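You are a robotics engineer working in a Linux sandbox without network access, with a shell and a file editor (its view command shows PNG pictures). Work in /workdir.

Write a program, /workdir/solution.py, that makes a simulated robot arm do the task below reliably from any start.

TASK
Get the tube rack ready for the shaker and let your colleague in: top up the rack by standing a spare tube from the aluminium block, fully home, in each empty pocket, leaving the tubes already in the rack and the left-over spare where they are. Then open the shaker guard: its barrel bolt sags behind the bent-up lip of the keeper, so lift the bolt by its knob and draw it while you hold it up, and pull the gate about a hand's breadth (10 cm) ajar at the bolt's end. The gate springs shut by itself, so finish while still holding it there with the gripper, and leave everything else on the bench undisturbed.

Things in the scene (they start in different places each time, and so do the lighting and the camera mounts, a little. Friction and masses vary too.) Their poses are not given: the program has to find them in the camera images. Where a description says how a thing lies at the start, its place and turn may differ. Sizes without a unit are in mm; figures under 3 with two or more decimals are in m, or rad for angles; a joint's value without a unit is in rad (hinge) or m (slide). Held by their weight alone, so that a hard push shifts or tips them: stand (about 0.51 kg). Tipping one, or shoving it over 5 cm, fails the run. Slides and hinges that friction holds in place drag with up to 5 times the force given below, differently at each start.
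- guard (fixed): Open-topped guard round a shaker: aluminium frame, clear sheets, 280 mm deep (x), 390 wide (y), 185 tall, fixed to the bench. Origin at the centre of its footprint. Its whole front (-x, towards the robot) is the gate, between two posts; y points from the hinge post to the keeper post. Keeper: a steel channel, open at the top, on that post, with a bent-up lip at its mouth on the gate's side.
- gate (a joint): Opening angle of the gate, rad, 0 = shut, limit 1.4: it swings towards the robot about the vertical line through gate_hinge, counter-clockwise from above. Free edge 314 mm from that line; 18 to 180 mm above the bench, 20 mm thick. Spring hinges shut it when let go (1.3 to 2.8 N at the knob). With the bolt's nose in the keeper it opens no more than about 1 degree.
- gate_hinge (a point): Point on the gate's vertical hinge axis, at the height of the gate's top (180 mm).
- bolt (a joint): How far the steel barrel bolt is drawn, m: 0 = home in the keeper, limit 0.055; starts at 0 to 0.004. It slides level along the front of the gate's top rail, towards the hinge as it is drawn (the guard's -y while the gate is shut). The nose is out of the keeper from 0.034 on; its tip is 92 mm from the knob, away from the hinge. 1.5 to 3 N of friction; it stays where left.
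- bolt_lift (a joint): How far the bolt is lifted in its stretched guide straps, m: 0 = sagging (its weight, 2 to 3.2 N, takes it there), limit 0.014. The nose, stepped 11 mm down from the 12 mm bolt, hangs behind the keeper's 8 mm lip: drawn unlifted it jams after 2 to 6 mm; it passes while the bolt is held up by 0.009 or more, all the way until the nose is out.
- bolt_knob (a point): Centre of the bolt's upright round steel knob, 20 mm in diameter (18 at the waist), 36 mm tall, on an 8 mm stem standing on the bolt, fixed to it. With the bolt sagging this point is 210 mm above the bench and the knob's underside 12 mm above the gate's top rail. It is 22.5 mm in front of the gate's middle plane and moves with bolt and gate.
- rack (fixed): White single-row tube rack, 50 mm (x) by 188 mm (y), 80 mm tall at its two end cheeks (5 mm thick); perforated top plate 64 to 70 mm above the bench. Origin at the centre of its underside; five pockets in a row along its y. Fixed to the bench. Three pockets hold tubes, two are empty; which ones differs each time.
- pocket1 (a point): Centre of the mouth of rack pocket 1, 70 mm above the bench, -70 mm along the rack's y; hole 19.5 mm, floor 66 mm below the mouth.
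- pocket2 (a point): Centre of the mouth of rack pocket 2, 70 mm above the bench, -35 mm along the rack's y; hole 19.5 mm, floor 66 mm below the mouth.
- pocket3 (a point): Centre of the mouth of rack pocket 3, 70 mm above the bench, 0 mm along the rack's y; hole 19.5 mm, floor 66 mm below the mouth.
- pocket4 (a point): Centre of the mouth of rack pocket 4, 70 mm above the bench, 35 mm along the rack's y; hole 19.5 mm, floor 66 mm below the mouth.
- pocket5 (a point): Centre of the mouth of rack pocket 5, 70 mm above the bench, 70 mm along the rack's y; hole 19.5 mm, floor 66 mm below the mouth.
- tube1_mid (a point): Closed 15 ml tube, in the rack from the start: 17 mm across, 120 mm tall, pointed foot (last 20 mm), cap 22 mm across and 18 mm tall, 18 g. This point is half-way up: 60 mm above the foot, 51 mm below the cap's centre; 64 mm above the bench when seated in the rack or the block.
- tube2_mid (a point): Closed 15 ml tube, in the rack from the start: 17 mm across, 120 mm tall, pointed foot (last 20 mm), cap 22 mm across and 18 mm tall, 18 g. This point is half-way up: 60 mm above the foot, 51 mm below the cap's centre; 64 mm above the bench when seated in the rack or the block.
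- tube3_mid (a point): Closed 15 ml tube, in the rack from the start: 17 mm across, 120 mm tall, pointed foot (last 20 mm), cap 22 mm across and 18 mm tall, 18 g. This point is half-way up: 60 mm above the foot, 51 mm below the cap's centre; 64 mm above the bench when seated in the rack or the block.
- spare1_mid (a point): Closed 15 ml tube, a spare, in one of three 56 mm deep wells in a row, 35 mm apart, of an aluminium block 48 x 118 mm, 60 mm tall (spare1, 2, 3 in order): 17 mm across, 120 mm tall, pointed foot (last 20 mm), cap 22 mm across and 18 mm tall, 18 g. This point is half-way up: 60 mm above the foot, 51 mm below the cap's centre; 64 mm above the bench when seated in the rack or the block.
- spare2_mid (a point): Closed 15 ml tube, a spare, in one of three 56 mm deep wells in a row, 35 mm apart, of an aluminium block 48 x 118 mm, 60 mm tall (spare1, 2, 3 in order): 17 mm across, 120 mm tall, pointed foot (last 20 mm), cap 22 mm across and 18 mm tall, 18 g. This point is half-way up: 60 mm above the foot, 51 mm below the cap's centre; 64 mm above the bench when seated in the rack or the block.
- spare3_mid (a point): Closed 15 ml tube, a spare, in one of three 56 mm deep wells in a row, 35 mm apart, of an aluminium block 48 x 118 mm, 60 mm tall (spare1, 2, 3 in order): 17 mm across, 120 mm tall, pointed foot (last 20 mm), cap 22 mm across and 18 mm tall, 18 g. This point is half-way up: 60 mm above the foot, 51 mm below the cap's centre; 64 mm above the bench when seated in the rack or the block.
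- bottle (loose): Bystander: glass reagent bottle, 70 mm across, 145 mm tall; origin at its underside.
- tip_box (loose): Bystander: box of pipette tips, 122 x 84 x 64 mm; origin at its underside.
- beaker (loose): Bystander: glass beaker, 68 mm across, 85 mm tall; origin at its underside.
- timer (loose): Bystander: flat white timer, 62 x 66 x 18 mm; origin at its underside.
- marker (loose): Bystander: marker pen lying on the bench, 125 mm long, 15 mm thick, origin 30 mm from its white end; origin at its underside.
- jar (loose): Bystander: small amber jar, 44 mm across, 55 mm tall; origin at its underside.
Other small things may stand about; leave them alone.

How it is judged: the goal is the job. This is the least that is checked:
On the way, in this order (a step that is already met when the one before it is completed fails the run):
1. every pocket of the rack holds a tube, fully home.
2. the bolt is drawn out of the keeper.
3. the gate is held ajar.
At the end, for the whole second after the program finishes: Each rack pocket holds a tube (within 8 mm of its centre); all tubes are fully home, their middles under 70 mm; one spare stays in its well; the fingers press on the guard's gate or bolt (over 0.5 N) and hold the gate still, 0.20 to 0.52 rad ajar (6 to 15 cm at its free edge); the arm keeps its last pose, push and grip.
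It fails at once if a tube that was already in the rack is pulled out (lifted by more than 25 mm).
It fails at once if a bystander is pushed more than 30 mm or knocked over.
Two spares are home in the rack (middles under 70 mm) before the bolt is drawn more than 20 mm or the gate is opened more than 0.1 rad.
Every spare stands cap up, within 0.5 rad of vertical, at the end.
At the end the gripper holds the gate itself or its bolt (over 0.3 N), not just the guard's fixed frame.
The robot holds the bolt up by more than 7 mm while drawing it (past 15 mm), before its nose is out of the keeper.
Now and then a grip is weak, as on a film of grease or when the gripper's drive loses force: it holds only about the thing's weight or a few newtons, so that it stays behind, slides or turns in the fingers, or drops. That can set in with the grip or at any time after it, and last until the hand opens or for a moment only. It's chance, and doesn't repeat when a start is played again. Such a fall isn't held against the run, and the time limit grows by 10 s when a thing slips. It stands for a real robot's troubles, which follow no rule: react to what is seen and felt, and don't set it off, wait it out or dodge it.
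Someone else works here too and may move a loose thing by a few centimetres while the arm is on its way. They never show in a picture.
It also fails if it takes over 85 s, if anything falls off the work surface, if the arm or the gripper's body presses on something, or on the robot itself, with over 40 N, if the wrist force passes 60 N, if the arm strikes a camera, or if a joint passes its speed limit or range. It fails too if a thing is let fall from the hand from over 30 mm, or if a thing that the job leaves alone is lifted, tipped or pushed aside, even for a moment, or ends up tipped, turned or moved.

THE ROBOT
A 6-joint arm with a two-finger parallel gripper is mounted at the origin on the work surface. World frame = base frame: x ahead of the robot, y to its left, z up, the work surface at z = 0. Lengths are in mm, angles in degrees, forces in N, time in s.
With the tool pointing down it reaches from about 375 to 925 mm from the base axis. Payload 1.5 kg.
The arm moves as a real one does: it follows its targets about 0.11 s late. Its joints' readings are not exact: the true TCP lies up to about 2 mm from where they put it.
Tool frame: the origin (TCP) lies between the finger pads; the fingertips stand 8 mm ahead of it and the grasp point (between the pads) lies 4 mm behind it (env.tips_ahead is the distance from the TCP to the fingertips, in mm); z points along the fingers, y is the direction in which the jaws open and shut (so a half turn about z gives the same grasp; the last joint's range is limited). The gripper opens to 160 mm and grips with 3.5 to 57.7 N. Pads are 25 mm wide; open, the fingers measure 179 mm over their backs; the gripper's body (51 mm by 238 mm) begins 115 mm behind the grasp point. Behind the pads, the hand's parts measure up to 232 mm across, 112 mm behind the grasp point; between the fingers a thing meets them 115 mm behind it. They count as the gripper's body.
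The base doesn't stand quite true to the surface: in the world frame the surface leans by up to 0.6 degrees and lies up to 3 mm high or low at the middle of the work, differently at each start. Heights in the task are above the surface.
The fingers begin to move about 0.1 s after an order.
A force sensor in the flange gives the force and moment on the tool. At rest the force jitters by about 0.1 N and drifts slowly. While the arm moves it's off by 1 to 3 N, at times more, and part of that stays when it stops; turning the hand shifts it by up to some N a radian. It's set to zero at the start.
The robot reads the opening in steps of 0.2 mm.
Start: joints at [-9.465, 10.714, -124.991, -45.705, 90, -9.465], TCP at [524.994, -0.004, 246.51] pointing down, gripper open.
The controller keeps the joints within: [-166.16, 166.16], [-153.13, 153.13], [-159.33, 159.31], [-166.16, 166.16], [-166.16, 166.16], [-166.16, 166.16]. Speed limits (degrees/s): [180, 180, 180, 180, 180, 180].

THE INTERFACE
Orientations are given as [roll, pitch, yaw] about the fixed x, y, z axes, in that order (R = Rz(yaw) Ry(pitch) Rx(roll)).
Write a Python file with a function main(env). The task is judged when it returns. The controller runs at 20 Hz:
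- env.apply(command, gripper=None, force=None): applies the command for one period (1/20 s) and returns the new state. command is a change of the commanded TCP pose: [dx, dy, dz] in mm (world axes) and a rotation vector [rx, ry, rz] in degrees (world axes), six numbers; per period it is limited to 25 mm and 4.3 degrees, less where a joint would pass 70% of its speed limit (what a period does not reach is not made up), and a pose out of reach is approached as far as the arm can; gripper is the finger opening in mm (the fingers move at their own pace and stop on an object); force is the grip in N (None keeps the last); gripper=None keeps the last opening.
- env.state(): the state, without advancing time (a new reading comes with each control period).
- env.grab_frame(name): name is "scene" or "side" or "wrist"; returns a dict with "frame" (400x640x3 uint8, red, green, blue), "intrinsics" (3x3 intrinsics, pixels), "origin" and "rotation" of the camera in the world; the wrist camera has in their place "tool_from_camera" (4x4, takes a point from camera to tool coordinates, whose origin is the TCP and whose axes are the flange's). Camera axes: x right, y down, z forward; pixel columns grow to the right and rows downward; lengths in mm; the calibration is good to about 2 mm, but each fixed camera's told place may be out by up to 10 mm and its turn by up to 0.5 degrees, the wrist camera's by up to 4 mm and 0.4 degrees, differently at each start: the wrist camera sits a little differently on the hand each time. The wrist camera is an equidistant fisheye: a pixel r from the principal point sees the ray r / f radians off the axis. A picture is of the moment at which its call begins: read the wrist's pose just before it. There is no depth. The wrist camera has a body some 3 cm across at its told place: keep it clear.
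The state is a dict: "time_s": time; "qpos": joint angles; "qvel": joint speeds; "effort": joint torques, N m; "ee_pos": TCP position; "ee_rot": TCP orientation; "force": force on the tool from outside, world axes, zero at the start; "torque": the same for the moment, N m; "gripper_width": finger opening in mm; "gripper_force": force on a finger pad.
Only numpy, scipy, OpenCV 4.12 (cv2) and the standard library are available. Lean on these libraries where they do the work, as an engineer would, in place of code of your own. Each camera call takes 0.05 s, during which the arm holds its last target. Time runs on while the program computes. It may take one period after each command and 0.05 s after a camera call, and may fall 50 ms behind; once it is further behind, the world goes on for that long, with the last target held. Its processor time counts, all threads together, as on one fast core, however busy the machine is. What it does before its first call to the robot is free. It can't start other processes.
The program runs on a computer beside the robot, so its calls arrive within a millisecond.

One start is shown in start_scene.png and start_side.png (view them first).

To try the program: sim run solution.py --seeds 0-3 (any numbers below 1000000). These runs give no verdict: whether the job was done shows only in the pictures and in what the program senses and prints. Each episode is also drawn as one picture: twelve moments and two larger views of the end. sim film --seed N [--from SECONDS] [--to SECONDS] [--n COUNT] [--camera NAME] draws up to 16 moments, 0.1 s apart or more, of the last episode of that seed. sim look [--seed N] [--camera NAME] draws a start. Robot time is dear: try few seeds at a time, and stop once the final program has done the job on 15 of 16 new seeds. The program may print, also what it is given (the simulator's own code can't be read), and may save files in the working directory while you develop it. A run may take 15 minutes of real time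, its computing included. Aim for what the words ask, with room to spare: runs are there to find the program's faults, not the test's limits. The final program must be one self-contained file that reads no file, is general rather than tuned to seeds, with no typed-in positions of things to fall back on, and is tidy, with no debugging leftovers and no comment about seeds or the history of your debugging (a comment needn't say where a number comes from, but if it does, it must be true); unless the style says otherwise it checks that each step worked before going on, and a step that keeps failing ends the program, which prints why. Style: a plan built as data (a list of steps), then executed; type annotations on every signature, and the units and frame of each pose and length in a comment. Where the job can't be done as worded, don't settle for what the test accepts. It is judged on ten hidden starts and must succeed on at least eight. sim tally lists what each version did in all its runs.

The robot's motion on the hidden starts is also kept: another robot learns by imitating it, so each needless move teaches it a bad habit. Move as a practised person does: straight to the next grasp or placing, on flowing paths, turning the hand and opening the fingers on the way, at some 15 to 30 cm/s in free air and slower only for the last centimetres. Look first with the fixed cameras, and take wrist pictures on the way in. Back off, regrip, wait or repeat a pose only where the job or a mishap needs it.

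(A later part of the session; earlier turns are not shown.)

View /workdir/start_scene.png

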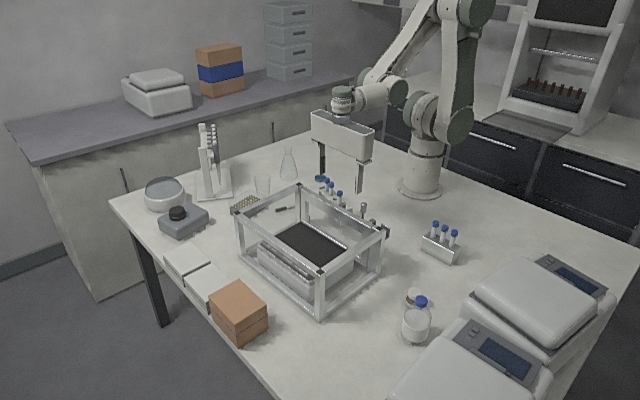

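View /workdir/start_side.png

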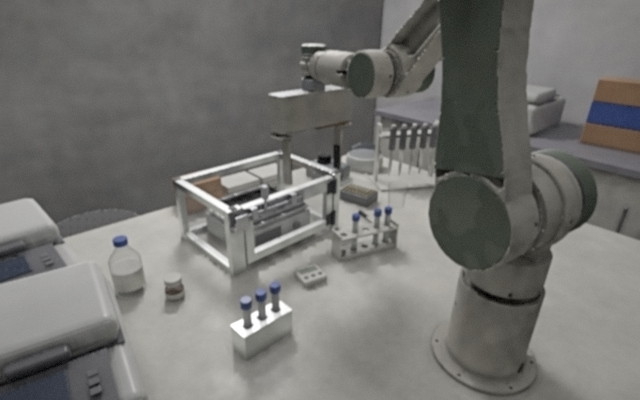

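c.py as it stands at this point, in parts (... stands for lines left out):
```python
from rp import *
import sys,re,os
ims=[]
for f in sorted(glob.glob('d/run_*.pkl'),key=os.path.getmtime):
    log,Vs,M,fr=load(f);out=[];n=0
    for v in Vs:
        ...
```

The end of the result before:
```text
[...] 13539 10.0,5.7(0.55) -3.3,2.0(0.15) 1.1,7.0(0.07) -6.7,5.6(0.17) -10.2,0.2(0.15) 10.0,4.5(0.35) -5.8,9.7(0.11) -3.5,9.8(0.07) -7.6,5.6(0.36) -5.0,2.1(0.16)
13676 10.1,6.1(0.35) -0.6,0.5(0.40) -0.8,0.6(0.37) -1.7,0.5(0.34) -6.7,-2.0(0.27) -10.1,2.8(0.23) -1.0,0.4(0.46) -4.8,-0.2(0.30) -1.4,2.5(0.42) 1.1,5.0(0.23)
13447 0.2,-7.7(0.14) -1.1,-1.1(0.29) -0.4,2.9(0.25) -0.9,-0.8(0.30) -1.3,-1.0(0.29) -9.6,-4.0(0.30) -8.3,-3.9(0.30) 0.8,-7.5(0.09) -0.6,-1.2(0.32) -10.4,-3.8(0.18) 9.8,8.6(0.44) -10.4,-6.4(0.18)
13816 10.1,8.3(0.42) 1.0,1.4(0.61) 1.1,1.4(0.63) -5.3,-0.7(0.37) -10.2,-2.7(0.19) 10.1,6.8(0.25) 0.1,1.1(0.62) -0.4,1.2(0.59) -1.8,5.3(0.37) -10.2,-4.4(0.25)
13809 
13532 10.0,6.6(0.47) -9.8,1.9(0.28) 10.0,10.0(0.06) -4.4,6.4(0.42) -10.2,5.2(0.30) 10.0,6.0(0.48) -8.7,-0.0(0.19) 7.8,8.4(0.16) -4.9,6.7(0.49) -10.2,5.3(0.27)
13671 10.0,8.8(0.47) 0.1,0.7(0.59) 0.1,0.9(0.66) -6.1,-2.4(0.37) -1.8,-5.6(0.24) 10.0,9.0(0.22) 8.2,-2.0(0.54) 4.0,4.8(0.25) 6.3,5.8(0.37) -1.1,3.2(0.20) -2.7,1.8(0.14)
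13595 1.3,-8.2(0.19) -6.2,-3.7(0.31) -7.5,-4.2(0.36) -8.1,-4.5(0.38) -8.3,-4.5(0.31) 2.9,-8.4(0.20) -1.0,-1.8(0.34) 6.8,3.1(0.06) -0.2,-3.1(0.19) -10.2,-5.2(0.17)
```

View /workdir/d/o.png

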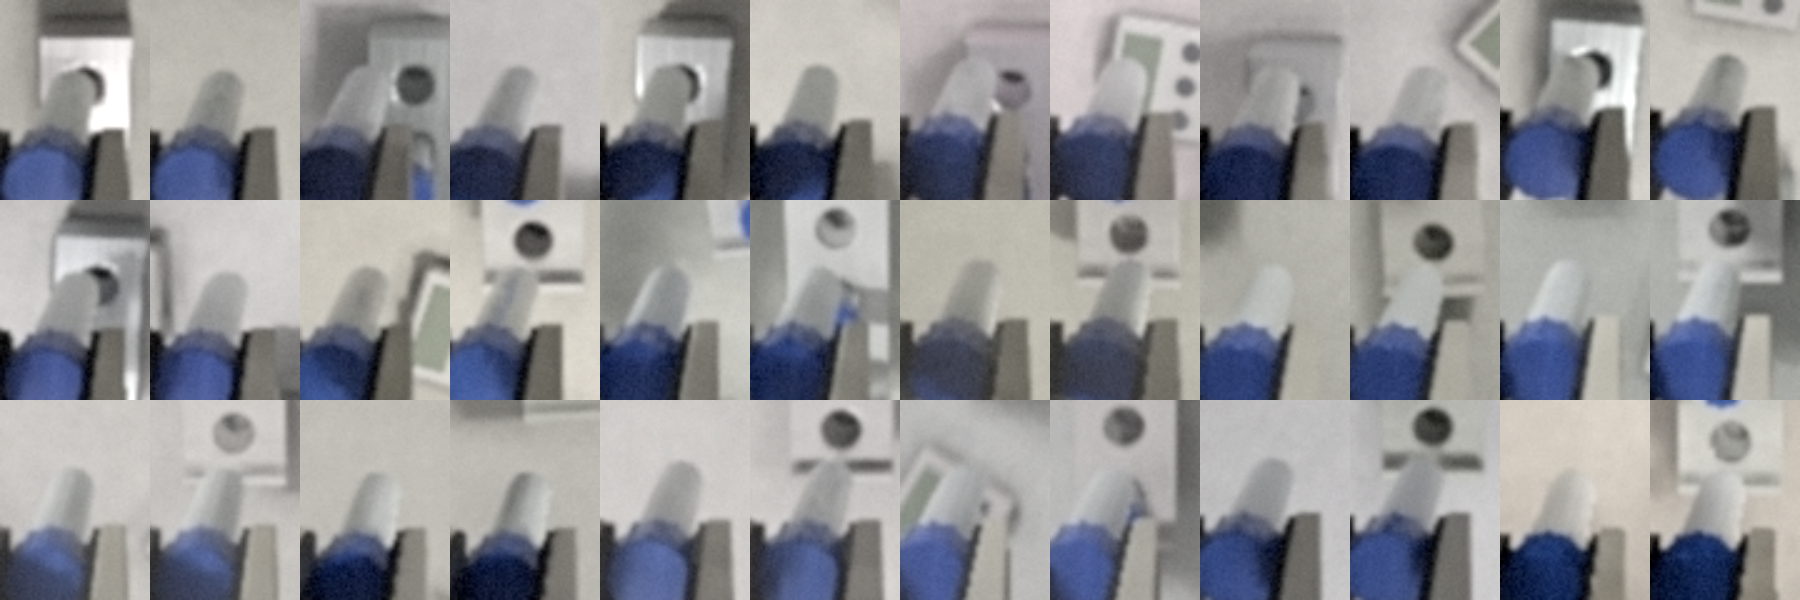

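```bash
cd /workdir; python3 - <<'E'
s=open('harness.py').read()
s=s.replace("""        r = s.env.apply(c""","""        if INJECT: gripper, force = INJECT(s, gripper, force)
        r = s.env.apply(c""")
s=s.replace("_main = main","""_main = main
INJECT = None
def _drop(delays, which=1, ticks=4):
    st = dict(n=0, t0=None, left=ticks)
    def f(s, g, force):
        gf = s.log[-1][2]['gripper_force'] if s.log else 0
        if g != 0: st['t0'] = None
        elif st['t0'] is None and gf > 10: st['t0'] = s.t; st['n'] += 1
        d = delays[int(s.fr[1][2]['origin'][0] * 10) % len(delays)]
        if st['n'] == which and st['t0'] and s.t - st['t0'] > d and st['left']:
            if st['left'] == ticks: print('inject', d, s.t)
            st['left'] -= 1; return 25.0, force
        return g, force
    return f
""")
open('harness.py','w').write(s)
E
(cat vis.py trk.py job.py harness.py; echo "INJECT=_drop([1.2,1.5,1.8,2.1])") > dev.py; sim run dev.py --seeds 20-25 | grep -v drawn; cat > c.py <<'E'
from rp import *
import sys,re,os
ims=[]
for f in sorted(glob.glob('d/run_*.pkl'),key=os.path.getmtime)[-6:]:
    log,Vs,M,fr=load(f);print(f,len(fr));ims+=[Vs[-1].image,fr[-1][2]['frame'],fr[-2][2]['frame']]
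save('d/o.png',tile(ims[:9],3));save('d/o2.png',tile(ims[9:],3))
E
python3 c.py
```

View /workdir/d/o.png

View /workdir/d/o2.png

```text
seed 20: ran (9.16 s, 0.31 s of it while the program computed)
  peaks (forces smoothed over 0.04 s; joint_speed as a share of its limit): {'wrist_N': 3.57, 'joint_speed': 0.55}
  printed:
    inject 2.1 5.6583
    6.1583 stand_in_pocket the tube slipped out of the fingers
    tag 13599_7600 t 7.7083
seed 21: ran (8.87 s, 0.38 s of it while the program computed)
  peaks (forces smoothed over 0.04 s; joint_speed as a share of its limit): {'wrist_N': 4.18, 'joint_speed': 0.58}
  printed:
    inject 1.5 5.475
    5.875 stand_in_pocket the tube slipped out of the fingers
    tag 13621_7529 t 7.425
seed 22: ran (8.25 s, 0.3 s of it while the program computed)
  peaks (forces smoothed over 0.04 s; joint_speed as a share of its limit): {'wrist_N': 5.2, 'joint_speed': 0.55}
  printed:
    inject 1.2 4.85
    5.25 stand_in_pocket the tube slipped out of the fingers
    tag 13680_7908 t 6.8
seed 23: ran (9.25 s, 0.35 s of it while the program computed)
  peaks (forces smoothed over 0.04 s; joint_speed as a share of its limit): {'wrist_N': 4.13, 'joint_speed': 0.6}
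  printed:
    inject 2.1 5.8
    6.25 stand_in_pocket the tube slipped out of the fingers
    tag 13551_7794 t 7.8
seed 24: ran (9.16 s, 0.26 s of it while the program computed)
  peaks (forces smoothed over 0.04 s; joint_speed as a share of its limit): {'wrist_N': 3.62, 'joint_speed': 0.56}
  printed:
    inject 2.1 5.7083
    6.1583 stand_in_pocket the tube slipped out of the fingers
    tag 13623_7629 t 7.7083
seed 25: ran (8.67 s, 0.32 s of it while the program computed)
  peaks (forces smoothed over 0.04 s; joint_speed as a share of its limit): {'wrist_N': 4.18, 'joint_speed': 0.58}
  printed:
    inject 1.2 5.2667
    5.6667 stand_in_pocket the tube slipped out of the fingers
    tag 13668_7834 t 7.2167
6 run
d/run_13680_7908.pkl 23
d/run_13621_7529.pkl 25
d/run_13599_7600.pkl 26
d/run_13551_7794.pkl 28
d/run_13623_7629.pkl 26
d/run_13668_7834.pkl 25
```

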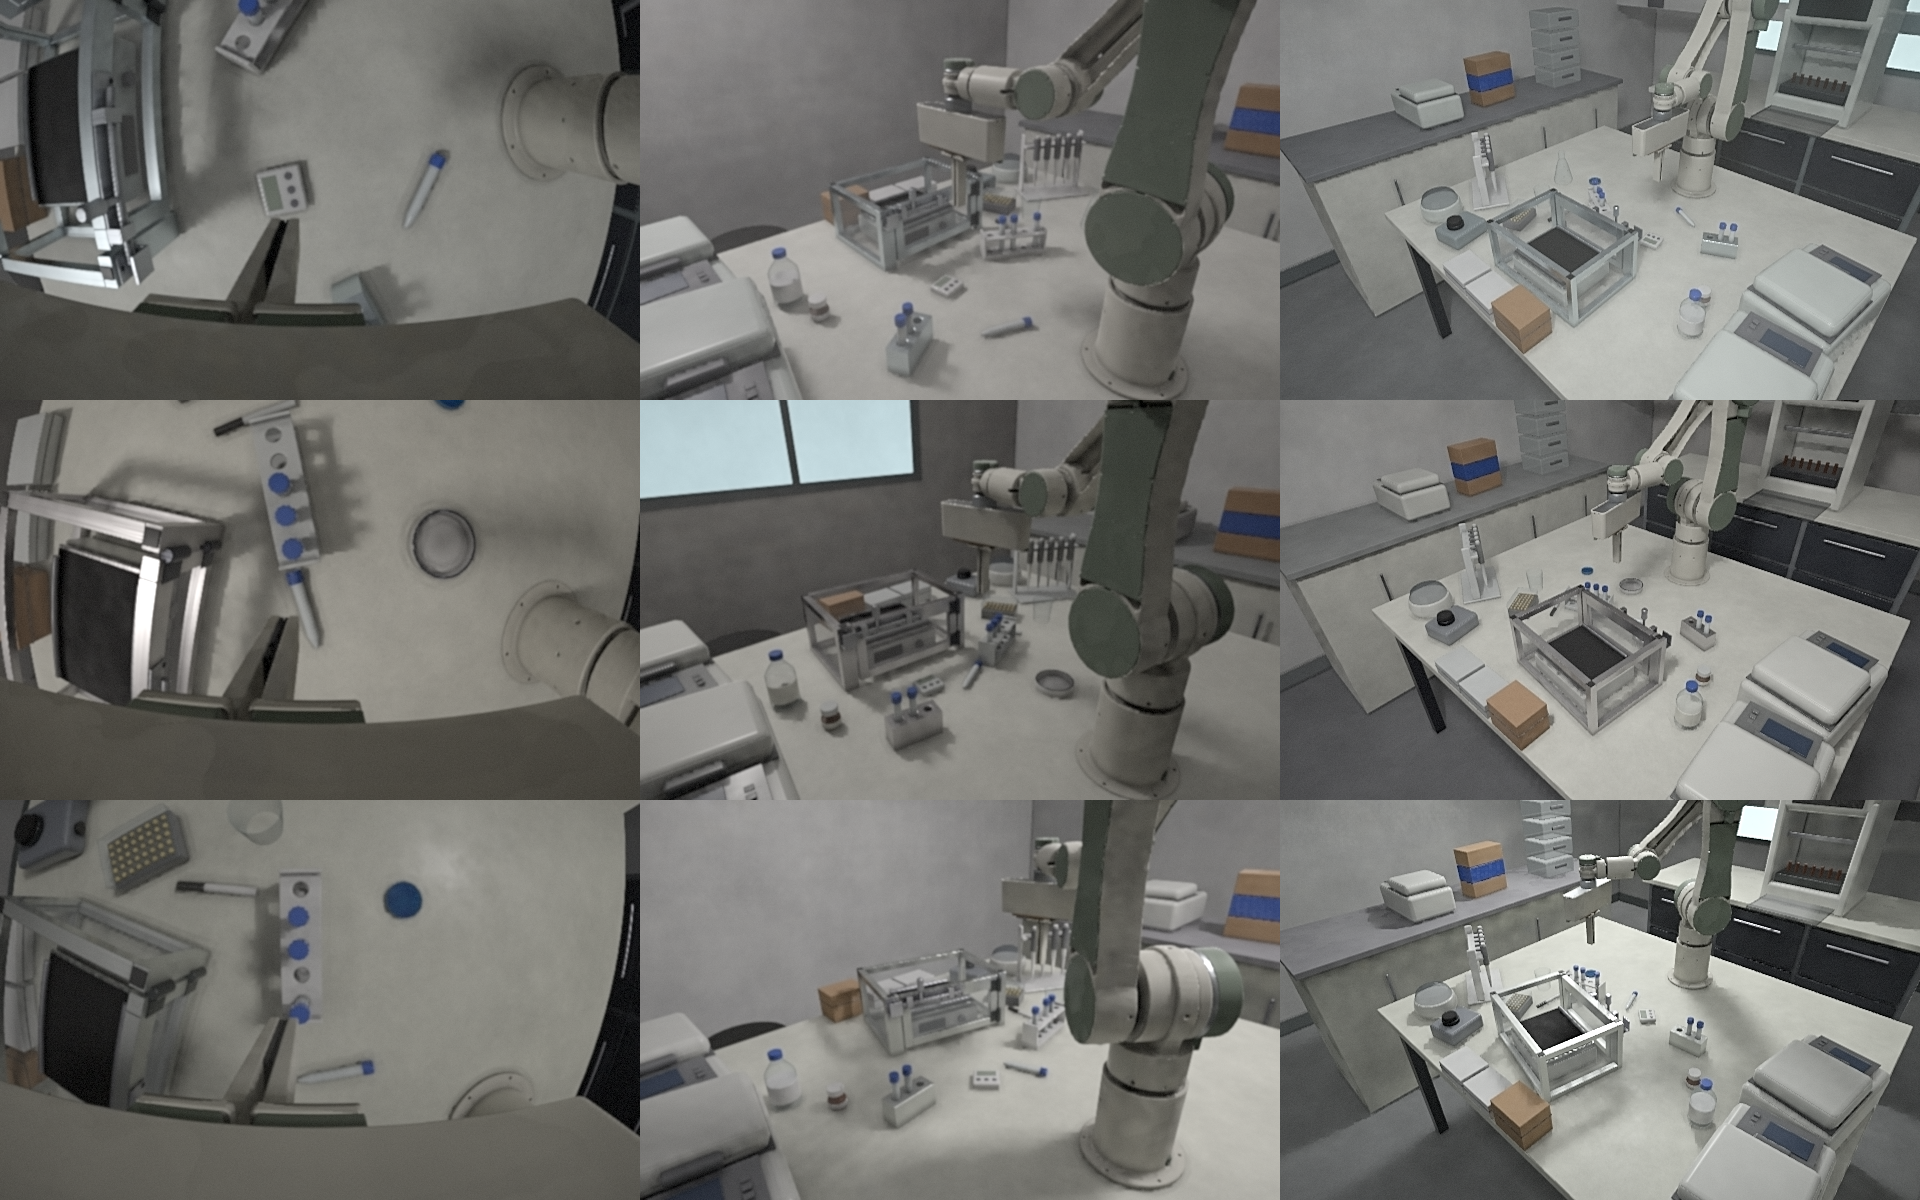

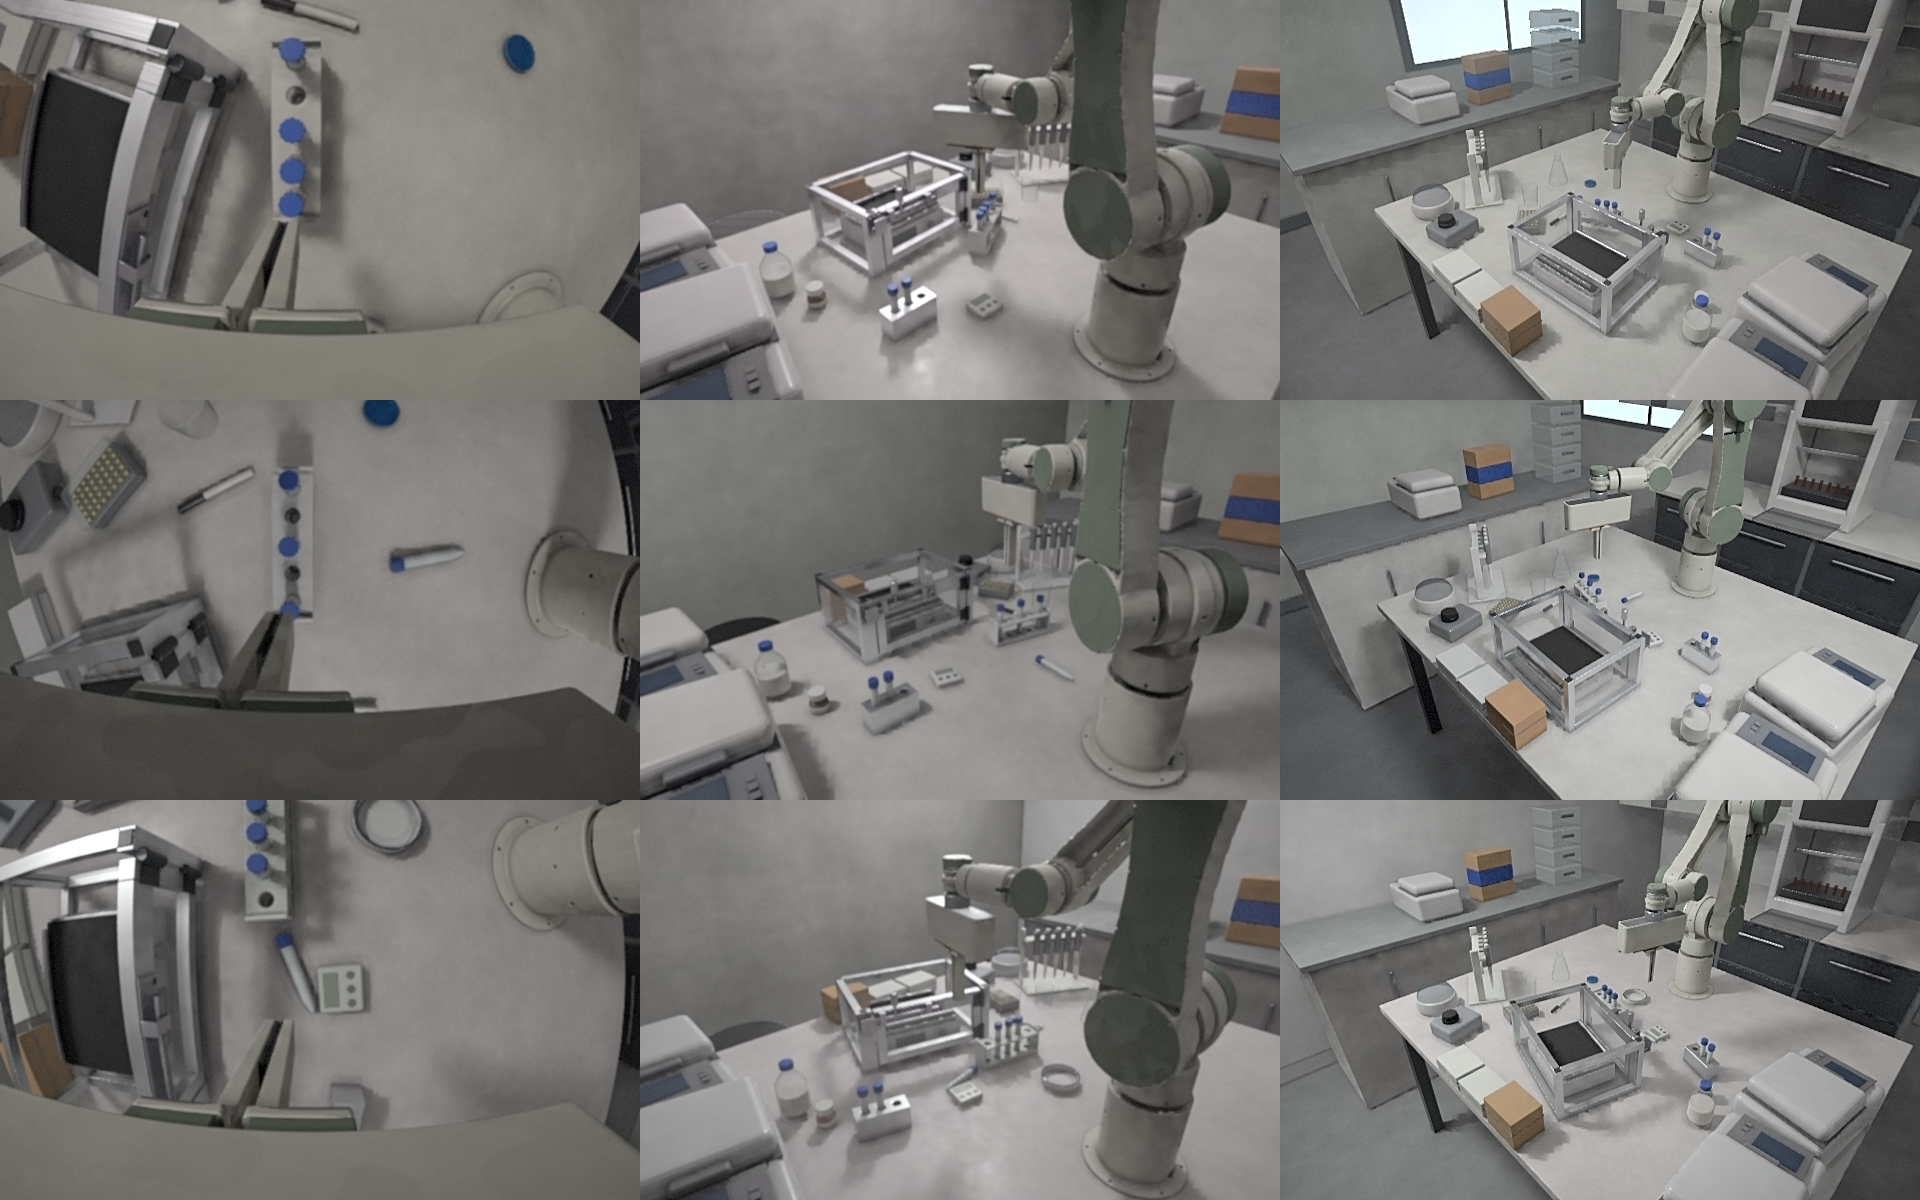

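```bash
cd /workdir; python3 - <<'E'
import re
s=open('vis.py').read()
a=s.index("# Motion and grip.");b=s.index("class Mishap")
s=s[:a]+'''# Motion.
START = np.array([525.0, 0.0, 246.5, 0.0])  # hand pose that the controller starts with
PERIOD = 0.05
SPEED, ACCELERATION, TURN_RATE = 300.0, 1100.0, 68.0  # peaks of a stroke: mm/s, mm/s^2, degrees/s

# Grips: the opening and the TCP's depth below the top of the thing in mm, forces in N.
OPENING = 50.0
CAP_DEPTH, SHALLOW_CAP_DEPTH, KNOB_DEPTH = 25.0, 9.0, 19.0
TUBE_GRIP, KNOB_GRIP, FIRM_GRIP = 16.0, 26.0, 45.0
HAND_RADIUS = 122.0  # mm, of the gripper's body about the tool's axis

BOLT_LIFT, BOLT_DRAW = 12.5, 46.0  # mm; the nose needs 9 to 14 and 34 to 55
GATE_ANGLE = 19.0                  # degrees: 10 cm at the free edge
TRIES = 4


'''+s[b:]
s=s.replace('''    """A step did not work; the message says why."""
''','''    """A step did not work but may be tried again; the message says why."""


class Slipped(Mishap):
    """The tube is no longer between the fingers."""


class GiveUp(Exception):
    """The job cannot be finished; the message says why."""
''')
s=s.replace('raise Mishap("the wrist','raise GiveUp("the wrist').replace('raise Mishap("the guard','raise GiveUp("the guard').replace('raise Mishap("two','raise GiveUp("two')
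s=s.replace("""A thing's pose is [x, y, z, yaw] of its
origin; a hand pose is [x, y, z, yaw, pitch] of the TCP, pitch 0 pointing straight down.""","""A thing's pose is [x, y, z, yaw] of its
origin; a hand pose is [x, y, z, yaw] of the TCP, with the fingers pointing down.""")
s=s.replace("KNOB_RADIUS, KNOB_HEIGHT = 10.0, 36.0","KNOB_RADIUS = 10.0")
s=s.replace("""def rpy_matrix(rpy: Sequence[float]) -> Array:
""","""def rpy_matrix(rpy: Sequence[float]) -> Array:
    \"\"\"Rotation matrix of [roll, pitch, yaw] in degrees.\"\"\"
""")
s=s.replace('''        """Rough poses (y along''','''XX''')
s=s.replace('''"""Rough poses (y along the row, origin midway between the end caps) of the two rows of three caps."""''','''"""The two rows of three caps, each as a rough pose followed by its length in pitches.

    A row runs along its y, and its origin is on the bench midway between its end caps.
    """''')
s=s.replace("def cap(self, top: Array, reach: float, share: float = 0.6)","def cap(self, top: Array, reach: float, share: float = 0.6)")
open('vis.py','w').write(s)

s=open('trk.py').read()
a=s.index("    def bolt_position");b=s.index("@dataclass\nclass Rack")
s=s[:a].rstrip()+"\n\n\n"+s[b:]
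s=s.replace("else 28","else 34")
s=s.replace('''class Guard(Fixture):
''','''class Guard(Fixture):
    """The guard, known by the dark caps of its two front posts."""

''')
s=s.replace("caps = [m for m in view.caps(self.pose[:3] * [1, 1, 0] + UP * CAP_TOP, 125)]","caps = view.caps(self.point(0, CAP_TOP), 125)")
s=s.replace("            near[0].append(match) if near else clusters.append([match])\n","            if near:\n                near[0].append(match)\n            else:\n                clusters.append([match])\n")
s=s.replace('''    seen_at: float = -np.inf
''','''    seen_at: float = -np.inf
    count: int = 0      # most spares seen in one picture on this visit
''').replace("        self.spare, self.seen_at = tops[0], now\n","        self.spare, self.seen_at, self.count = tops[0], now, max(self.count, len(tops))\n")
s=s.replace("return rpy_matrix([180, pose[4], pose[3]])","return rpy_matrix([180, 0, pose[3]])")
s=s.replace("5 - len(change)","4 - len(change)").replace("np.linalg.norm(change[3:])","abs(change[3])").replace("np.linalg.norm(step[3:])","abs(step[3])")
s=s.replace('''        turn = Rotation.from_matrix(hand_axes(self.sent + step) @ hand_axes(self.sent).T)
''','').replace("np.r_[step[:3], turn.as_rotvec(degrees=True)]","np.r_[step[:3], 0, 0, step[3]]")
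s=s.replace("CLEAR_OPENING","OPENING")
s=s.replace('''    def halt(self) -> None:
        self.strokes, self.goal = [], self.sent.copy()
''','''    def halt(self) -> None:
        """Drop what is left of the strokes."""
        self.strokes, self.goal = [], self.sent.copy()

    def ease_off(self) -> None:
        """Stop and stop pushing: aim for where the TCP is now."""
        self.strokes, self.goal = [], np.r_[self.tcp, self.sent[3]]
''')
open('trk.py','w').write(s)

s=open('job.py').read()
s=s[:s.index("# ---------------------------------------------------------------- the job")]
g=s
t=open('trk.py').read()
t=t.replace("# ---------------------------------------------------------------- the arm",g+"# ---------------------------------------------------------------- the arm")
open('trk.py','w').write(t)
E
cat > job.py <<'E'
# ---------------------------------------------------------------- the job

class Job:
    """What is known about the bench, and the steps of the job."""

    def __init__(self, env: Any) -> None:
        self.arm = Arm(env)
        views = [fixed_view(env.grab_frame(name)) for name in ("scene", "side")]
        self.guard = Guard(find_guard(views[0]))
        self.guard.watch(self.arm.first_view)
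        block, rack = tell_block_from_rack(views, find_rows(views))
        self.rack = Rack(rack)
        # The camera's side of the hand faces the rack, so that it sees the pockets on the way there.
        yaw = min(block[3] + 90, block[3] - 90, key=lambda y: heading(y) @ (block - rack)[:3])
        self.block = Block(block[:3] + heading(yaw) * PITCH + UP * CAP_TOP, yaw)
        self.grasp: Optional[Grasp] = None
        self.held = np.zeros(3)    # top of the held cap when it was gripped, tool frame
        self.tube_astray = False   # a tube slipped after it had left its well
        self.rest = np.zeros(3)    # force reading before the knob was gripped
        self.drawn = 2.0           # how far the bolt is drawn
        self.gate_angle = 0.0
        DBG('survey', self.guard.pose, block, rack)

    def rise(self, height: float) -> None:
        """Let go and start rising to a TCP `height`; returns once the fingers are clear of the caps."""
        arm = self.arm
        arm.release()
        arm.stroke(UP * (height - arm.goal[2]))
        arm.run(lambda: arm.sent[2] > CAP_TOP + 30)

    # ---- tubes

    def cap_depth(self) -> float:
        """A deep grip leaves a tube room to slide, but takes the gripper's body lower than the knob's top."""
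        knob = self.guard.knob(self.drawn)
        stops = [self.block.spare] + [self.rack.point(k, 0) for k in self.rack.empty()]
        near = min(level_distance(knob, stop) for stop in stops) < HAND_RADIUS + KNOB_RADIUS + 20
        return SHALLOW_CAP_DEPTH if near else CAP_DEPTH

    def grip_spare(self) -> None:
        """Go to the next spare and grip its cap, with the jaws across the row."""
        arm, block, rack = self.arm, self.block, self.rack

        def pose(height: float) -> Array:
            """Hand pose `height` mm above the top of the spare's cap."""
            return np.r_[block.spare + UP * height, arm.jaw_yaw(block.yaw, block.spare)]

        def see_in_passing(view: View) -> None:
            self.guard.watch(view)
            rack.watch(view)

        def see_block(view: View) -> None:
            self.guard.watch(view)
            block.watch(view, arm.clock)
            arm.steer(pose(hover), until=min(arrival, arm.clock + 0.6))

        def see_cap(view: View) -> None:
            if arm.tcp[2] > block.spare[2] + 25:
                block.watch(view, arm.clock)
            elif match := view.cap(block.spare, 8):
                block.spare, block.seen_at = match.point, arm.clock
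            DBG('above', arm.tcp, block.spare - arm.goal[:3], block.seen_at - arm.clock, block.count)
            if level_distance(block.spare, arm.goal) > 8 or arm.clock - block.seen_at > 0.3:
                raise Mishap("the block has moved")
            arm.steer(np.r_[block.spare[:2], arm.goal[2:]])

        def over_block() -> bool:
            return arm.clock - block.seen_at < 0.3 and np.linalg.norm((arm.sent - arm.goal)[[0, 1, 3]]) < 8

        hover, block.seen_at, block.count = 60.0, -np.inf, 0
        far = level_distance(arm.tcp, block.spare) > 100
        self.rise(max(arm.goal[2], pose(hover + 25 * far)[2]))
        arrival = arm.stroke((pose(hover) - arm.goal) * [1, 1, 0, 1])
        arm.stroke(pose(hover) - arm.goal, start=arrival - 1.0, until=arrival + 0.2)
        arm.run(lambda: level_distance(arm.sent, arm.goal) < 55, None if rack.filled else see_in_passing, every=7)
        arm.run(lambda: over_block() or arm.clock > arrival + 2, see_block, every=3)
        if not over_block():
            raise Mishap("no spare is in sight at the block")
        if self.tube_astray:
            arm.run(arm.past(arm.clock + 0.6), see_block, every=3)
            if block.count + len(rack.filled) < 3:
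                raise GiveUp("a spare has fallen, and stands neither in the block nor in the rack")
            self.tube_astray = False

        arm.stroke(pose(-self.cap_depth()) - arm.goal, speed=140)
        arm.run(arm.past(arm.end), see_cap, every=3)
        arm.run(arm.arrived())
        arm.close(TUBE_GRIP)
        DBG('grip', arm.width, arm.tcp, block.spare)
        if abs(arm.width - 2 * CAP_RADIUS) > 2.5:
            raise Mishap(f"the fingers closed to {arm.width:.0f} mm, not on a cap")
        view = arm.look()
        self.held = (block.spare - arm.tcp) @ view.hand.axes * [1, 0, 1]
        self.grasp = Grasp(view, "blue", block.spare - 4 * UP, (22, 54))

    def feel_tube(self) -> None:
        """Notice a lost tube, and squeeze harder while the grip is weak."""
        arm = self.arm
        if arm.width < 2 * TUBE_RADIUS - 3:
            raise Slipped("the tube slipped out of the fingers")
        if arm.state["gripper_force"] < TUBE_GRIP / 2:
            arm.grip = FIRM_GRIP
        elif arm.state["gripper_force"] > FIRM_GRIP - 10:
            arm.grip = TUBE_GRIP

    def stand_in_rack(self) -> None:
        """Take the gripped spare to an empty pocket, leave it there and make sure that it is home."""
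        arm, rack = self.arm, self.rack
        gripped_at = arm.tcp
        try:
            pocket = self.carry_and_insert()
        except Slipped:
            arm.halt()
            if level_distance(arm.tcp, gripped_at) < 8:
                self.tube_astray = arm.tcp[2] - gripped_at[2] > BLOCK_SIZE[2] + CAP_DEPTH
                raise
            pocket = None
        arm.release()
        if pocket is None:
            pocket = self.newly_filled_pocket()
        if pocket is None:
            self.tube_astray = True
            raise Mishap("the tube is not in the rack")
        rack.filled.append(pocket)
        self.block.spare = self.block.spare - heading(self.block.yaw) * PITCH

    def newly_filled_pocket(self) -> Optional[int]:
        """Look, while rising, for a cap at its seated height in one of the pockets thought empty."""
        arm, rack = self.arm, self.rack
        found = []

        def see(view: View) -> None:
            for pocket in rack.empty() if rack.tubes else []:
                top = rack.point(pocket, CAP_TOP)
                match = view.cap(top, 6)
                if match and level_distance(match.point, top) < 5:
                    found.append(pocket)

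        end = arm.stroke(UP * max(0.0, CAP_TOP + 85 - arm.goal[2]), speed=150)
        arm.run(lambda: len(found) > 1 or arm.clock > end + 1, see, every=3)
        return found[-1] if len(found) > 1 else None

    def carry_and_insert(self) -> Optional[int]:
        """Carry the tube over the rack and lower it; returns the pocket if its floor was felt."""
        arm, rack = self.arm, self.rack
        top = self.held.copy()  # top of the cap, tool frame

        def pocket() -> int:
            return min(rack.empty(), key=lambda k: level_distance(rack.point(k, 0), self.block.spare))

        def pose(foot: float) -> Array:
            """Hand pose that puts the tube's foot over the pocket, `foot` mm above the bench."""
            yaw = arm.jaw_yaw(rack.pose[3] + 90, rack.pose)
            # Until the empty pockets are known, aim short of the rack, from where the camera sees all of it.
            point = rack.point(pocket(), foot) if rack.tubes else rack.point(0, foot) - 110 * heading(yaw)
            return np.r_[point + UP * TUBE_LENGTH - hand_axes(yaw) @ top + swing * heading(yaw), yaw]

        def see(view: View) -> None:
            shift = self.grasp.shift(view)
            if 1 < shift < np.inf:  # the cap has slid towards the fingertips
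                sight = self.held - arm.mount[:3, 3]
                angle = np.arctan2(-sight[0], sight[2]) - shift / np.linalg.norm(sight)
                top[2] = arm.mount[2, 3] - sight[0] / np.tan(angle)
            self.guard.watch(view)
            rack.watch(view, [view.hand.tcp + view.hand.axes @ top])
            DBG('carry', arm.tcp, top, rack.pose)
            arm.steer(pose(foot), until=min(arrival, arm.clock + 0.6))

        foot, swing = CAP_TOP + 16, 0.0
        arm.stroke(UP * (pose(foot)[2] - arm.goal[2]), speed=250)
        arm.run(lambda: arm.sent[2] > pose(CAP_TOP - 35)[2], feel=self.feel_tube)
        arrival = arm.stroke(pose(foot) - arm.goal)
        arm.run(arm.past(arm.clock + 0.3), see, self.feel_tube, every=5)
        arm.run(lambda: level_distance(arm.sent, rack.pose) < 230 or level_distance(arm.sent, arm.goal) < 130,
                feel=self.feel_tube)
        arm.run(lambda: arm.clock > arrival + 3 or (rack.tubes and level_distance(arm.sent, arm.goal) < 10),
                see, self.feel_tube)
        if not rack.tubes:
            raise GiveUp("cannot tell which pockets are empty")

        # A tube that has turned between the pads has its foot off along them: `swing` mm makes up for that.
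        foot = MOUTH + 4
        for swing in (0.0, 8.0, -8.0, 16.0, -16.0):
            end = arm.stroke(pose(foot) - arm.goal, speed=150)
            arm.run(arm.past(end - 0.3), see, self.feel_tube, every=3)
            seated = pose(CAP_TOP - TUBE_LENGTH)[2]
            stopped = self.lower_tube(seated)
            if not stopped or arm.tcp[2] < seated + 15:
                return pocket() if stopped else None
            foot = MOUTH + 14
            arm.stroke(UP * (pose(foot)[2] - arm.goal[2]), speed=120)
            arm.run(arm.arrived(4), feel=self.feel_tube)
        raise GiveUp("the tube keeps catching on its way into the pocket")

    def lower_tube(self, seated: float) -> bool:
        """Lower the tube to a little past TCP height `seated`, giving way sideways; True if something stops it."""
        arm = self.arm
        free = [arm.force]
        end = arm.stroke(UP * (seated + 10 - arm.goal[2]), speed=80)
        arm.stroke(UP * -22, start=end - 0.45, speed=22)
        while arm.strokes:
            arm.tick()
            self.feel_tube()
            if arm.tcp[2] > seated + MOUTH + 4:
                free.append(arm.force)
                continue
            push = arm.force - np.mean(free[-4:], axis=0)
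            DBG('push', arm.tcp[2] - seated, push)
            arm.nudge(give_way(push * [1, 1, 0], 1.5, 0.08))
            if push[2] > (3.5 if arm.tcp[2] < seated + 12 else 8):
                arm.ease_off()
                arm.nudge(1.5 * UP)
                DBG('seated', arm.tcp[2] - seated)
                return True
        return False

    # ---- guard

    def grip_knob(self) -> None:
        """Go to the bolt's knob and grip it, with the jaws across the gate."""
        arm, guard = self.arm, self.guard
        DBG('posts', [guard.agreeing(post) for post in POSTS[:2]])

        def pose(height: float) -> Array:
            """Hand pose `height` mm above the top of the knob."""
            top = guard.knob(self.drawn)
            return np.r_[top + UP * height, arm.jaw_yaw(guard.pose[3] + 90, top)]

        def see(view: View) -> None:
            guard.watch(view)
            arm.steer(pose(hover), until=min(arrival, arm.clock + 0.6))

        hover = 35.0
        if arm.tcp[2] > POSTS[0, 2] and level_distance(arm.tcp, pose(0)) < 60:
            arm.release()  # a second try: the open fingers slide along the gate, either side of the knob
        else:
            self.rise(pose(hover)[2])
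            self.look_at_unsure_posts()
            arrival = arm.stroke(pose(hover) - arm.goal, until=arm.end + 0.6)
            arm.run(lambda: level_distance(arm.sent, arm.goal) < 90)
            arm.run(lambda: level_distance(arm.sent, arm.goal) < 7, see)
        arm.stroke(pose(-KNOB_DEPTH) - arm.goal, speed=110)
        arm.run(arm.arrived())
        self.rest = arm.force
        DBG('knob', arm.tcp, guard.pose)
        arm.close(KNOB_GRIP, self.give_way_to_gate)
        DBG('close', arm.width, arm.force - self.rest)
        if abs(arm.width - 2 * KNOB_RADIUS) > 3:
            raise Mishap(f"the fingers closed to {arm.width:.0f} mm, not on the knob")
        self.grasp = Grasp(arm.look(), "grey", guard.knob(self.drawn), (22, 34))

    def look_at_unsure_posts(self) -> None:
        """Take the camera over a front post if the pictures so far have not pinned it down."""
        arm, guard = self.arm, self.guard
        for post in POSTS[:2]:
            if guard.agreeing(post) < 2:
                yaw = arm.goal[3]
                above = np.r_[place(guard.pose, post) + 90 * UP - 70 * heading(yaw), yaw]
                end = arm.stroke(above - arm.goal, start=arm.end - 0.3)
                arm.run(lambda: guard.agreeing(post) >= 3 or arm.clock > end + 0.6, guard.watch)
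                if guard.agreeing(post) < 2:
                    raise Mishap("a front post of the guard is not in sight")

    def give_way_to_gate(self) -> None:
        """Yield across the shut gate, which the keeper holds."""
        across = heading(self.guard.pose[3])
        self.arm.nudge(give_way(across * ((self.arm.force - self.rest) @ across), 2.5, 0.05))

    def draw_bolt(self) -> None:
        """Lift the bolt over the keeper's lip and draw it while holding it up."""
        arm = self.arm
        along = heading(self.guard.pose[3] - 90)
        start, drawn = arm.tcp, self.drawn

        def travelled() -> float:
            return (arm.tcp - start) @ along

        def feel() -> None:
            push = arm.force - self.rest
            DBG('bolt', arm.tcp, arm.width, np.array([push @ along, push[2]]))
            self.give_way_to_gate()
            arm.nudge(give_way(UP * min(push[2], 0), 7, 0.08))  # the bolt is at the top of its straps
            if arm.width < 2 * KNOB_RADIUS - 3:  # the knob has passed the edge of the pads
                self.drawn = max(drawn, drawn + travelled() - 19)
                raise Mishap("the knob slipped out of the fingers")
            if push @ along < -22:
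                self.drawn = drawn + travelled()
                arm.ease_off()
                raise Mishap("the bolt jammed")

        if drawn > BOLT_DRAW - 2:
            return
        arm.run(arm.past(arm.stroke(UP * BOLT_LIFT, speed=45)), feel=feel)
        if abs(self.grasp.shift(arm.look())) > 1.5:
            raise Mishap("the knob did not come up with the fingers")
        arm.run(arm.past(arm.stroke(along * (BOLT_DRAW - drawn), speed=60)), feel=feel)
        slip = min(abs(self.grasp.shift(arm.look())), 15)
        self.drawn = BOLT_DRAW - slip
        if slip > 4:
            raise Mishap("the knob slid between the fingers")
        self.drawn = BOLT_DRAW

    def swing_gate(self, angle: float, feel: Optional[Callable[[], None]] = None) -> None:
        """Take the hand round the hinge, turning with the gate, until that is open by `angle` degrees."""
        arm = self.arm
        hinge, first = place(self.guard.pose, HINGE), self.gate_angle
        spoke = np.r_[(arm.goal[:3] - hinge)[:2], 0]
        start = arm.goal.copy()
        for share in np.linspace(0, 1, 8 + int(abs(angle - first)))[1:]:
            turn = (angle - first) * (1 - np.cos(np.pi * share)) / 2
            arm.goal = start + np.r_[rpy_matrix([0, 0, turn]) @ spoke - spoke, turn]
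            self.gate_angle = first + turn
            arm.tick()
            if feel:
                feel()
        arm.run(arm.arrived(), feel=feel)

    def pull_gate(self) -> None:
        """Pull the gate ajar and stay there; after a mishap, first let it back against the frame."""
        arm = self.arm
        width = arm.width

        def feel() -> None:
            pull = (arm.force - self.rest) @ heading(self.guard.pose[3] + self.gate_angle)
            DBG('pull', arm.tcp, arm.width, pull)
            if pull > 16:
                raise Mishap("the gate does not open")
            if abs(arm.width - width) > 3:
                raise Mishap("the fingers lost their hold on the knob")

        try:
            self.swing_gate(GATE_ANGLE, feel)
            if 7 < abs(self.grasp.shift(arm.look())) < np.inf:
                raise Mishap("the knob is sliding out of the fingers")
        except Mishap:
            if arm.width < 2 * KNOB_RADIUS - 3:  # the gate has sprung shut: come back above the knob
                self.rise(arm.goal[2] + 50)
            self.swing_gate(0.0)
            raise


# ---------------------------------------------------------------- the plan

@dataclass(frozen=True)
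class Step:
    """One step of the plan; after a mishap the plan resumes `back` steps before it."""
    name: str
    action: Callable[[Job], None]
    back: int = 0


def build_plan() -> list[Step]:
    plan = []
    for which in ("first", "second"):
        plan += [Step(f"grip the {which} spare", Job.grip_spare),
                 Step(f"stand the {which} spare in the rack", Job.stand_in_rack, back=1)]
    return plan + [Step("grip the bolt's knob", Job.grip_knob),
                   Step("lift and draw the bolt", Job.draw_bolt, back=1),
                   Step("pull the gate ajar", Job.pull_gate, back=2)]


def execute(plan: Sequence[Step], job: Job) -> None:
    failures = [0] * len(plan)
    index = 0
    while index < len(plan):
        step = plan[index]
        DBG(step.name)
        try:
            step.action(job)
            index += 1
        except Mishap as mishap:
            job.arm.halt()
            failures[index] += 1
            if failures[index] == TRIES:
                raise GiveUp(f"could not {step.name} in {TRIES} tries: {mishap}") from mishap
            print(f"Trying again to {step.name}: {mishap}.")
            index -= step.back


def main(env: Any) -> None:
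    try:
        execute(build_plan(), Job(env))
    except GiveUp as reason:
        print(f"Stopped: {reason}.")
    else:
        print("The rack is full and the gate is held ajar.")
E
python3 - <<'E'
s=open('trk.py').read()
s=s.replace('''def hand_axes(pose: Array) -> Array:
    """Tool axes in the world at a hand pose."""
    return rpy_matrix([180, 0, pose[3]])
''','''def hand_axes(yaw: float) -> Array:
    """Tool axes in the world, with the fingers pointing down and the hand at `yaw` degrees."""
    return rpy_matrix([180, 0, yaw])


def give_way(force: Array, threshold: float, gain: float) -> Array:
    """Shift in mm, for one period, that yields by `gain` mm/N to what `force` has over `threshold` N."""
    size = np.linalg.norm(force)
    return force / size * min(gain * (size - threshold), 0.7) if size > threshold else np.zeros(3)
''')
s=s.replace('''        held, self.opening = self.width, OPENING
        deadline = self.clock + 1.0
        self.run(lambda: self.width > min(held + 8, OPENING - 2) or self.clock > deadline)
''','''        self.opening, deadline = OPENING, self.clock + 1.0
        self.run(lambda: self.width > 2 * CAP_RADIUS + 8 or self.clock > deadline)
''')
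s=s.replace("reach = 22\n","reach = 26\n")
open('trk.py','w').write(s)
E
cat vis.py trk.py job.py harness.py > dev.py; sim run dev.py --seeds 30-37 | grep -v drawn; python3 ends.py $(ls -t pics | head -1 | cut -d_ -f2)
cat > sum.sh <<'E'
for f in $(ls -t d/run_*.txt | head -$1); do echo "$f $(grep -E "seated|posts" $f | cut -d' ' -f2- | tr '\n' ' ') z $(grep 'grip [0-9]' $f | sed 's/\].*//;s/.* \([0-9.]\+\) *$/\1/' | tr '\n' ' ')| $(grep shift $f | cut -d' ' -f3 | tr '\n' ',') min $(grep shift $f | cut -d' ' -f4 | sort | head -1) $(grep close $f | tail -1)"; done
cat > w.py <<'F'
from rp import *
import sys,re,os
for f in sorted(glob.glob('d/run_*.pkl'),key=os.path.getmtime)[-int(sys.argv[1]):]:
    log,fr=pickle.load(open(f,'rb'));t0=None;ev=[]
    for c,g,s in log:
        if g!=0: t0=None;continue
        if t0 is None and s['gripper_force']>10: t0=s['time_s']
        if t0 and s['gripper_force']<14: ev.append((round(s['time_s']-t0,2),round(s['gripper_force'],1),int(s['ee_pos'][2])))
    if ev: print(f,len(ev),ev[:8],ev[-1])
F
python3 w.py $1
E
bash sum.sh 8
```

View /workdir/d/e.png

```text
seed 30: ran (26.54 s, 0.39 s of it while the program computed)
  peaks (forces smoothed over 0.04 s; joint_speed as a share of its limit): {'wrist_N': 20.85, 'joint_speed': 0.6}
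  printed:
    The rack is full and the gate is held ajar.
    tag 13487_7662 t 25.1
seed 31: ran (26.93 s, 0.33 s of it while the program computed)
  peaks (forces smoothed over 0.04 s; joint_speed as a share of its limit): {'wrist_N': 11.3, 'joint_speed': 0.55}
  printed:
    The rack is full and the gate is held ajar.
    tag 13516_7566 t 25.5833
seed 32: ran (25.4 s, 0.3 s of it while the program computed)
  peaks (forces smoothed over 0.04 s; joint_speed as a share of its limit): {'wrist_N': 9.58, 'joint_speed': 0.41}
  printed:
    The rack is full and the gate is held ajar.
    tag 13781_7688 t 24.05
seed 33: ran (25.75 s, 0.3 s of it while the program computed)
  peaks (forces smoothed over 0.04 s; joint_speed as a share of its limit): {'wrist_N': 11.56, 'joint_speed': 0.59}
  printed:
    The rack is full and the gate is held ajar.
    tag 13765_7846 t 24.4
seed 34: ran (25.32 s, 0.28 s of it while the program computed)
  peaks (forces smoothed over 0.04 s; joint_speed as a share of its limit): {'wrist_N': 21.76, 'joint_speed': 0.37}
  printed:
    The rack is full and the gate is held ajar.
    tag 13542_7837 t 23.975
seed 35: ran (25.77 s, 0.28 s of it while the program computed)
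  peaks (forces smoothed over 0.04 s; joint_speed as a share of its limit): {'wrist_N': 19.81, 'joint_speed': 0.57}
  printed:
    The rack is full and the gate is held ajar.
    tag 13733_7608 t 24.425
seed 36: ran (27.06 s, 0.31 s of it while the program computed)
  peaks (forces smoothed over 0.04 s; joint_speed as a share of its limit): {'wrist_N': 22.25, 'joint_speed': 0.41}
  printed:
    The rack is full and the gate is held ajar.
    tag 13664_7838 t 25.7083
seed 37: ran (24.8 s, 0.35 s of it while the program computed)
  peaks (forces smoothed over 0.04 s; joint_speed as a share of its limit): {'wrist_N': 13.71, 'joint_speed': 0.6}
  printed:
    The rack is full and the gate is held ajar.
    tag 13811_7942 t 23.45
8 run
d/run_13811_7942.txt seated 4.23 seated 6.91 posts [6, 9]  z 99.36 99.3 | -1,-1,-1,-1,-1,-1,0,0,0,0,-4,-1,0,0,0,1, min 0.77 20.30 close 19.60 [ 0.02  0.92 -0.75]
d/run_13664_7838.txt seated 0.28 seated 0.55 posts [7, 18]  z 115.54 99.21 | 0,-1,-1,-1,0,0,0,0,0,-1,0,0,0,0,0,0,0,0,0,0,0,0, min 0.84 22.21 close 19.60 [ 0.74  0.63 -0.02]
d/run_13733_7608.txt seated -1.77 seated -2.00 posts [10, 11]  z 99.18 99.15 | 0,0,0,1,1,1,0,0,0,0,1,0,0,0,0,1, min 0.89 20.93 close 19.60 [-2.16 -1.03  0.99]
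d/run_13542_7837.txt seated -5.78 seated -0.94 posts [12, 10]  z 115.28 99.24 | 0,-1,-1,0,0,0,0,-1,0,0,0,0,0,0,0,0,0, min 0.96 20.48 close 19.60 [-2.48 -0.39  1.65]
d/run_13781_7688.txt seated -0.10 seated 0.33 posts [5, 2]  z 99.29 99.26 | 0,0,-1,0,-1,0,0,-1,0,0,0,0,0,0,0,0,0,0,-1, min 0.76 20.55 close 19.60 [-2.89  0.46  1.98]
d/run_13487_7662.txt seated 3.74 seated 3.35 posts [5, 6]  z 99.29 99.32 | 4,4,4,4,4,4,0,0,0,0,0,0,0,0,0,0, min 0.88 21.85 close 19.60 [-4.02 -1.4   3.46]
d/run_13765_7846.txt seated -0.20 posts [8, 9]  z 99.21 99.28 | 1,0,1,1,1,1,1,1,2,3,3,1,0,2, min 0.68 20.90 close 19.60 [-0.86 -0.11  0.31]
d/run_13516_7566.txt seated -1.28 seated -1.09 posts [9, 11]  z 99.25 99.3 | 1,1,1,1,1,1,0,1,1,1,1,1,0,0,0,1,1, min 0.72 22.08 close 19.60 [-2.62 -0.35  2.34]
d/run_13765_7846.pkl 99 [(0.2, 8.9, 99), (0.25, 3.1, 99), (0.3, 2.7, 102), (0.35, 2.6, 106), (0.4, 2.6, 114), (0.45, 2.6, 123), (0.5, 2.6, 134), (0.55, 2.6, 145)] (5.4, 2.6, 92)
d/run_13487_7662.pkl 3 [(0.45, 3.7, 123), (0.5, 1.4, 134), (0.55, 1.2, 146)] (0.55, 1.2, 146)
d/run_13542_7837.pkl 7 [(4.2, 3.7, 117), (4.25, 1.8, 116), (4.3, 1.6, 115), (4.35, 1.6, 114), (4.4, 1.6, 112), (4.45, 1.6, 111), (4.5, 1.6, 110)] (4.5, 1.6, 110)
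d/run_13811_7942.pkl 2 [(0.2, 8.9, 99), (0.25, 2.2, 100)] (0.25, 2.2, 100)
```

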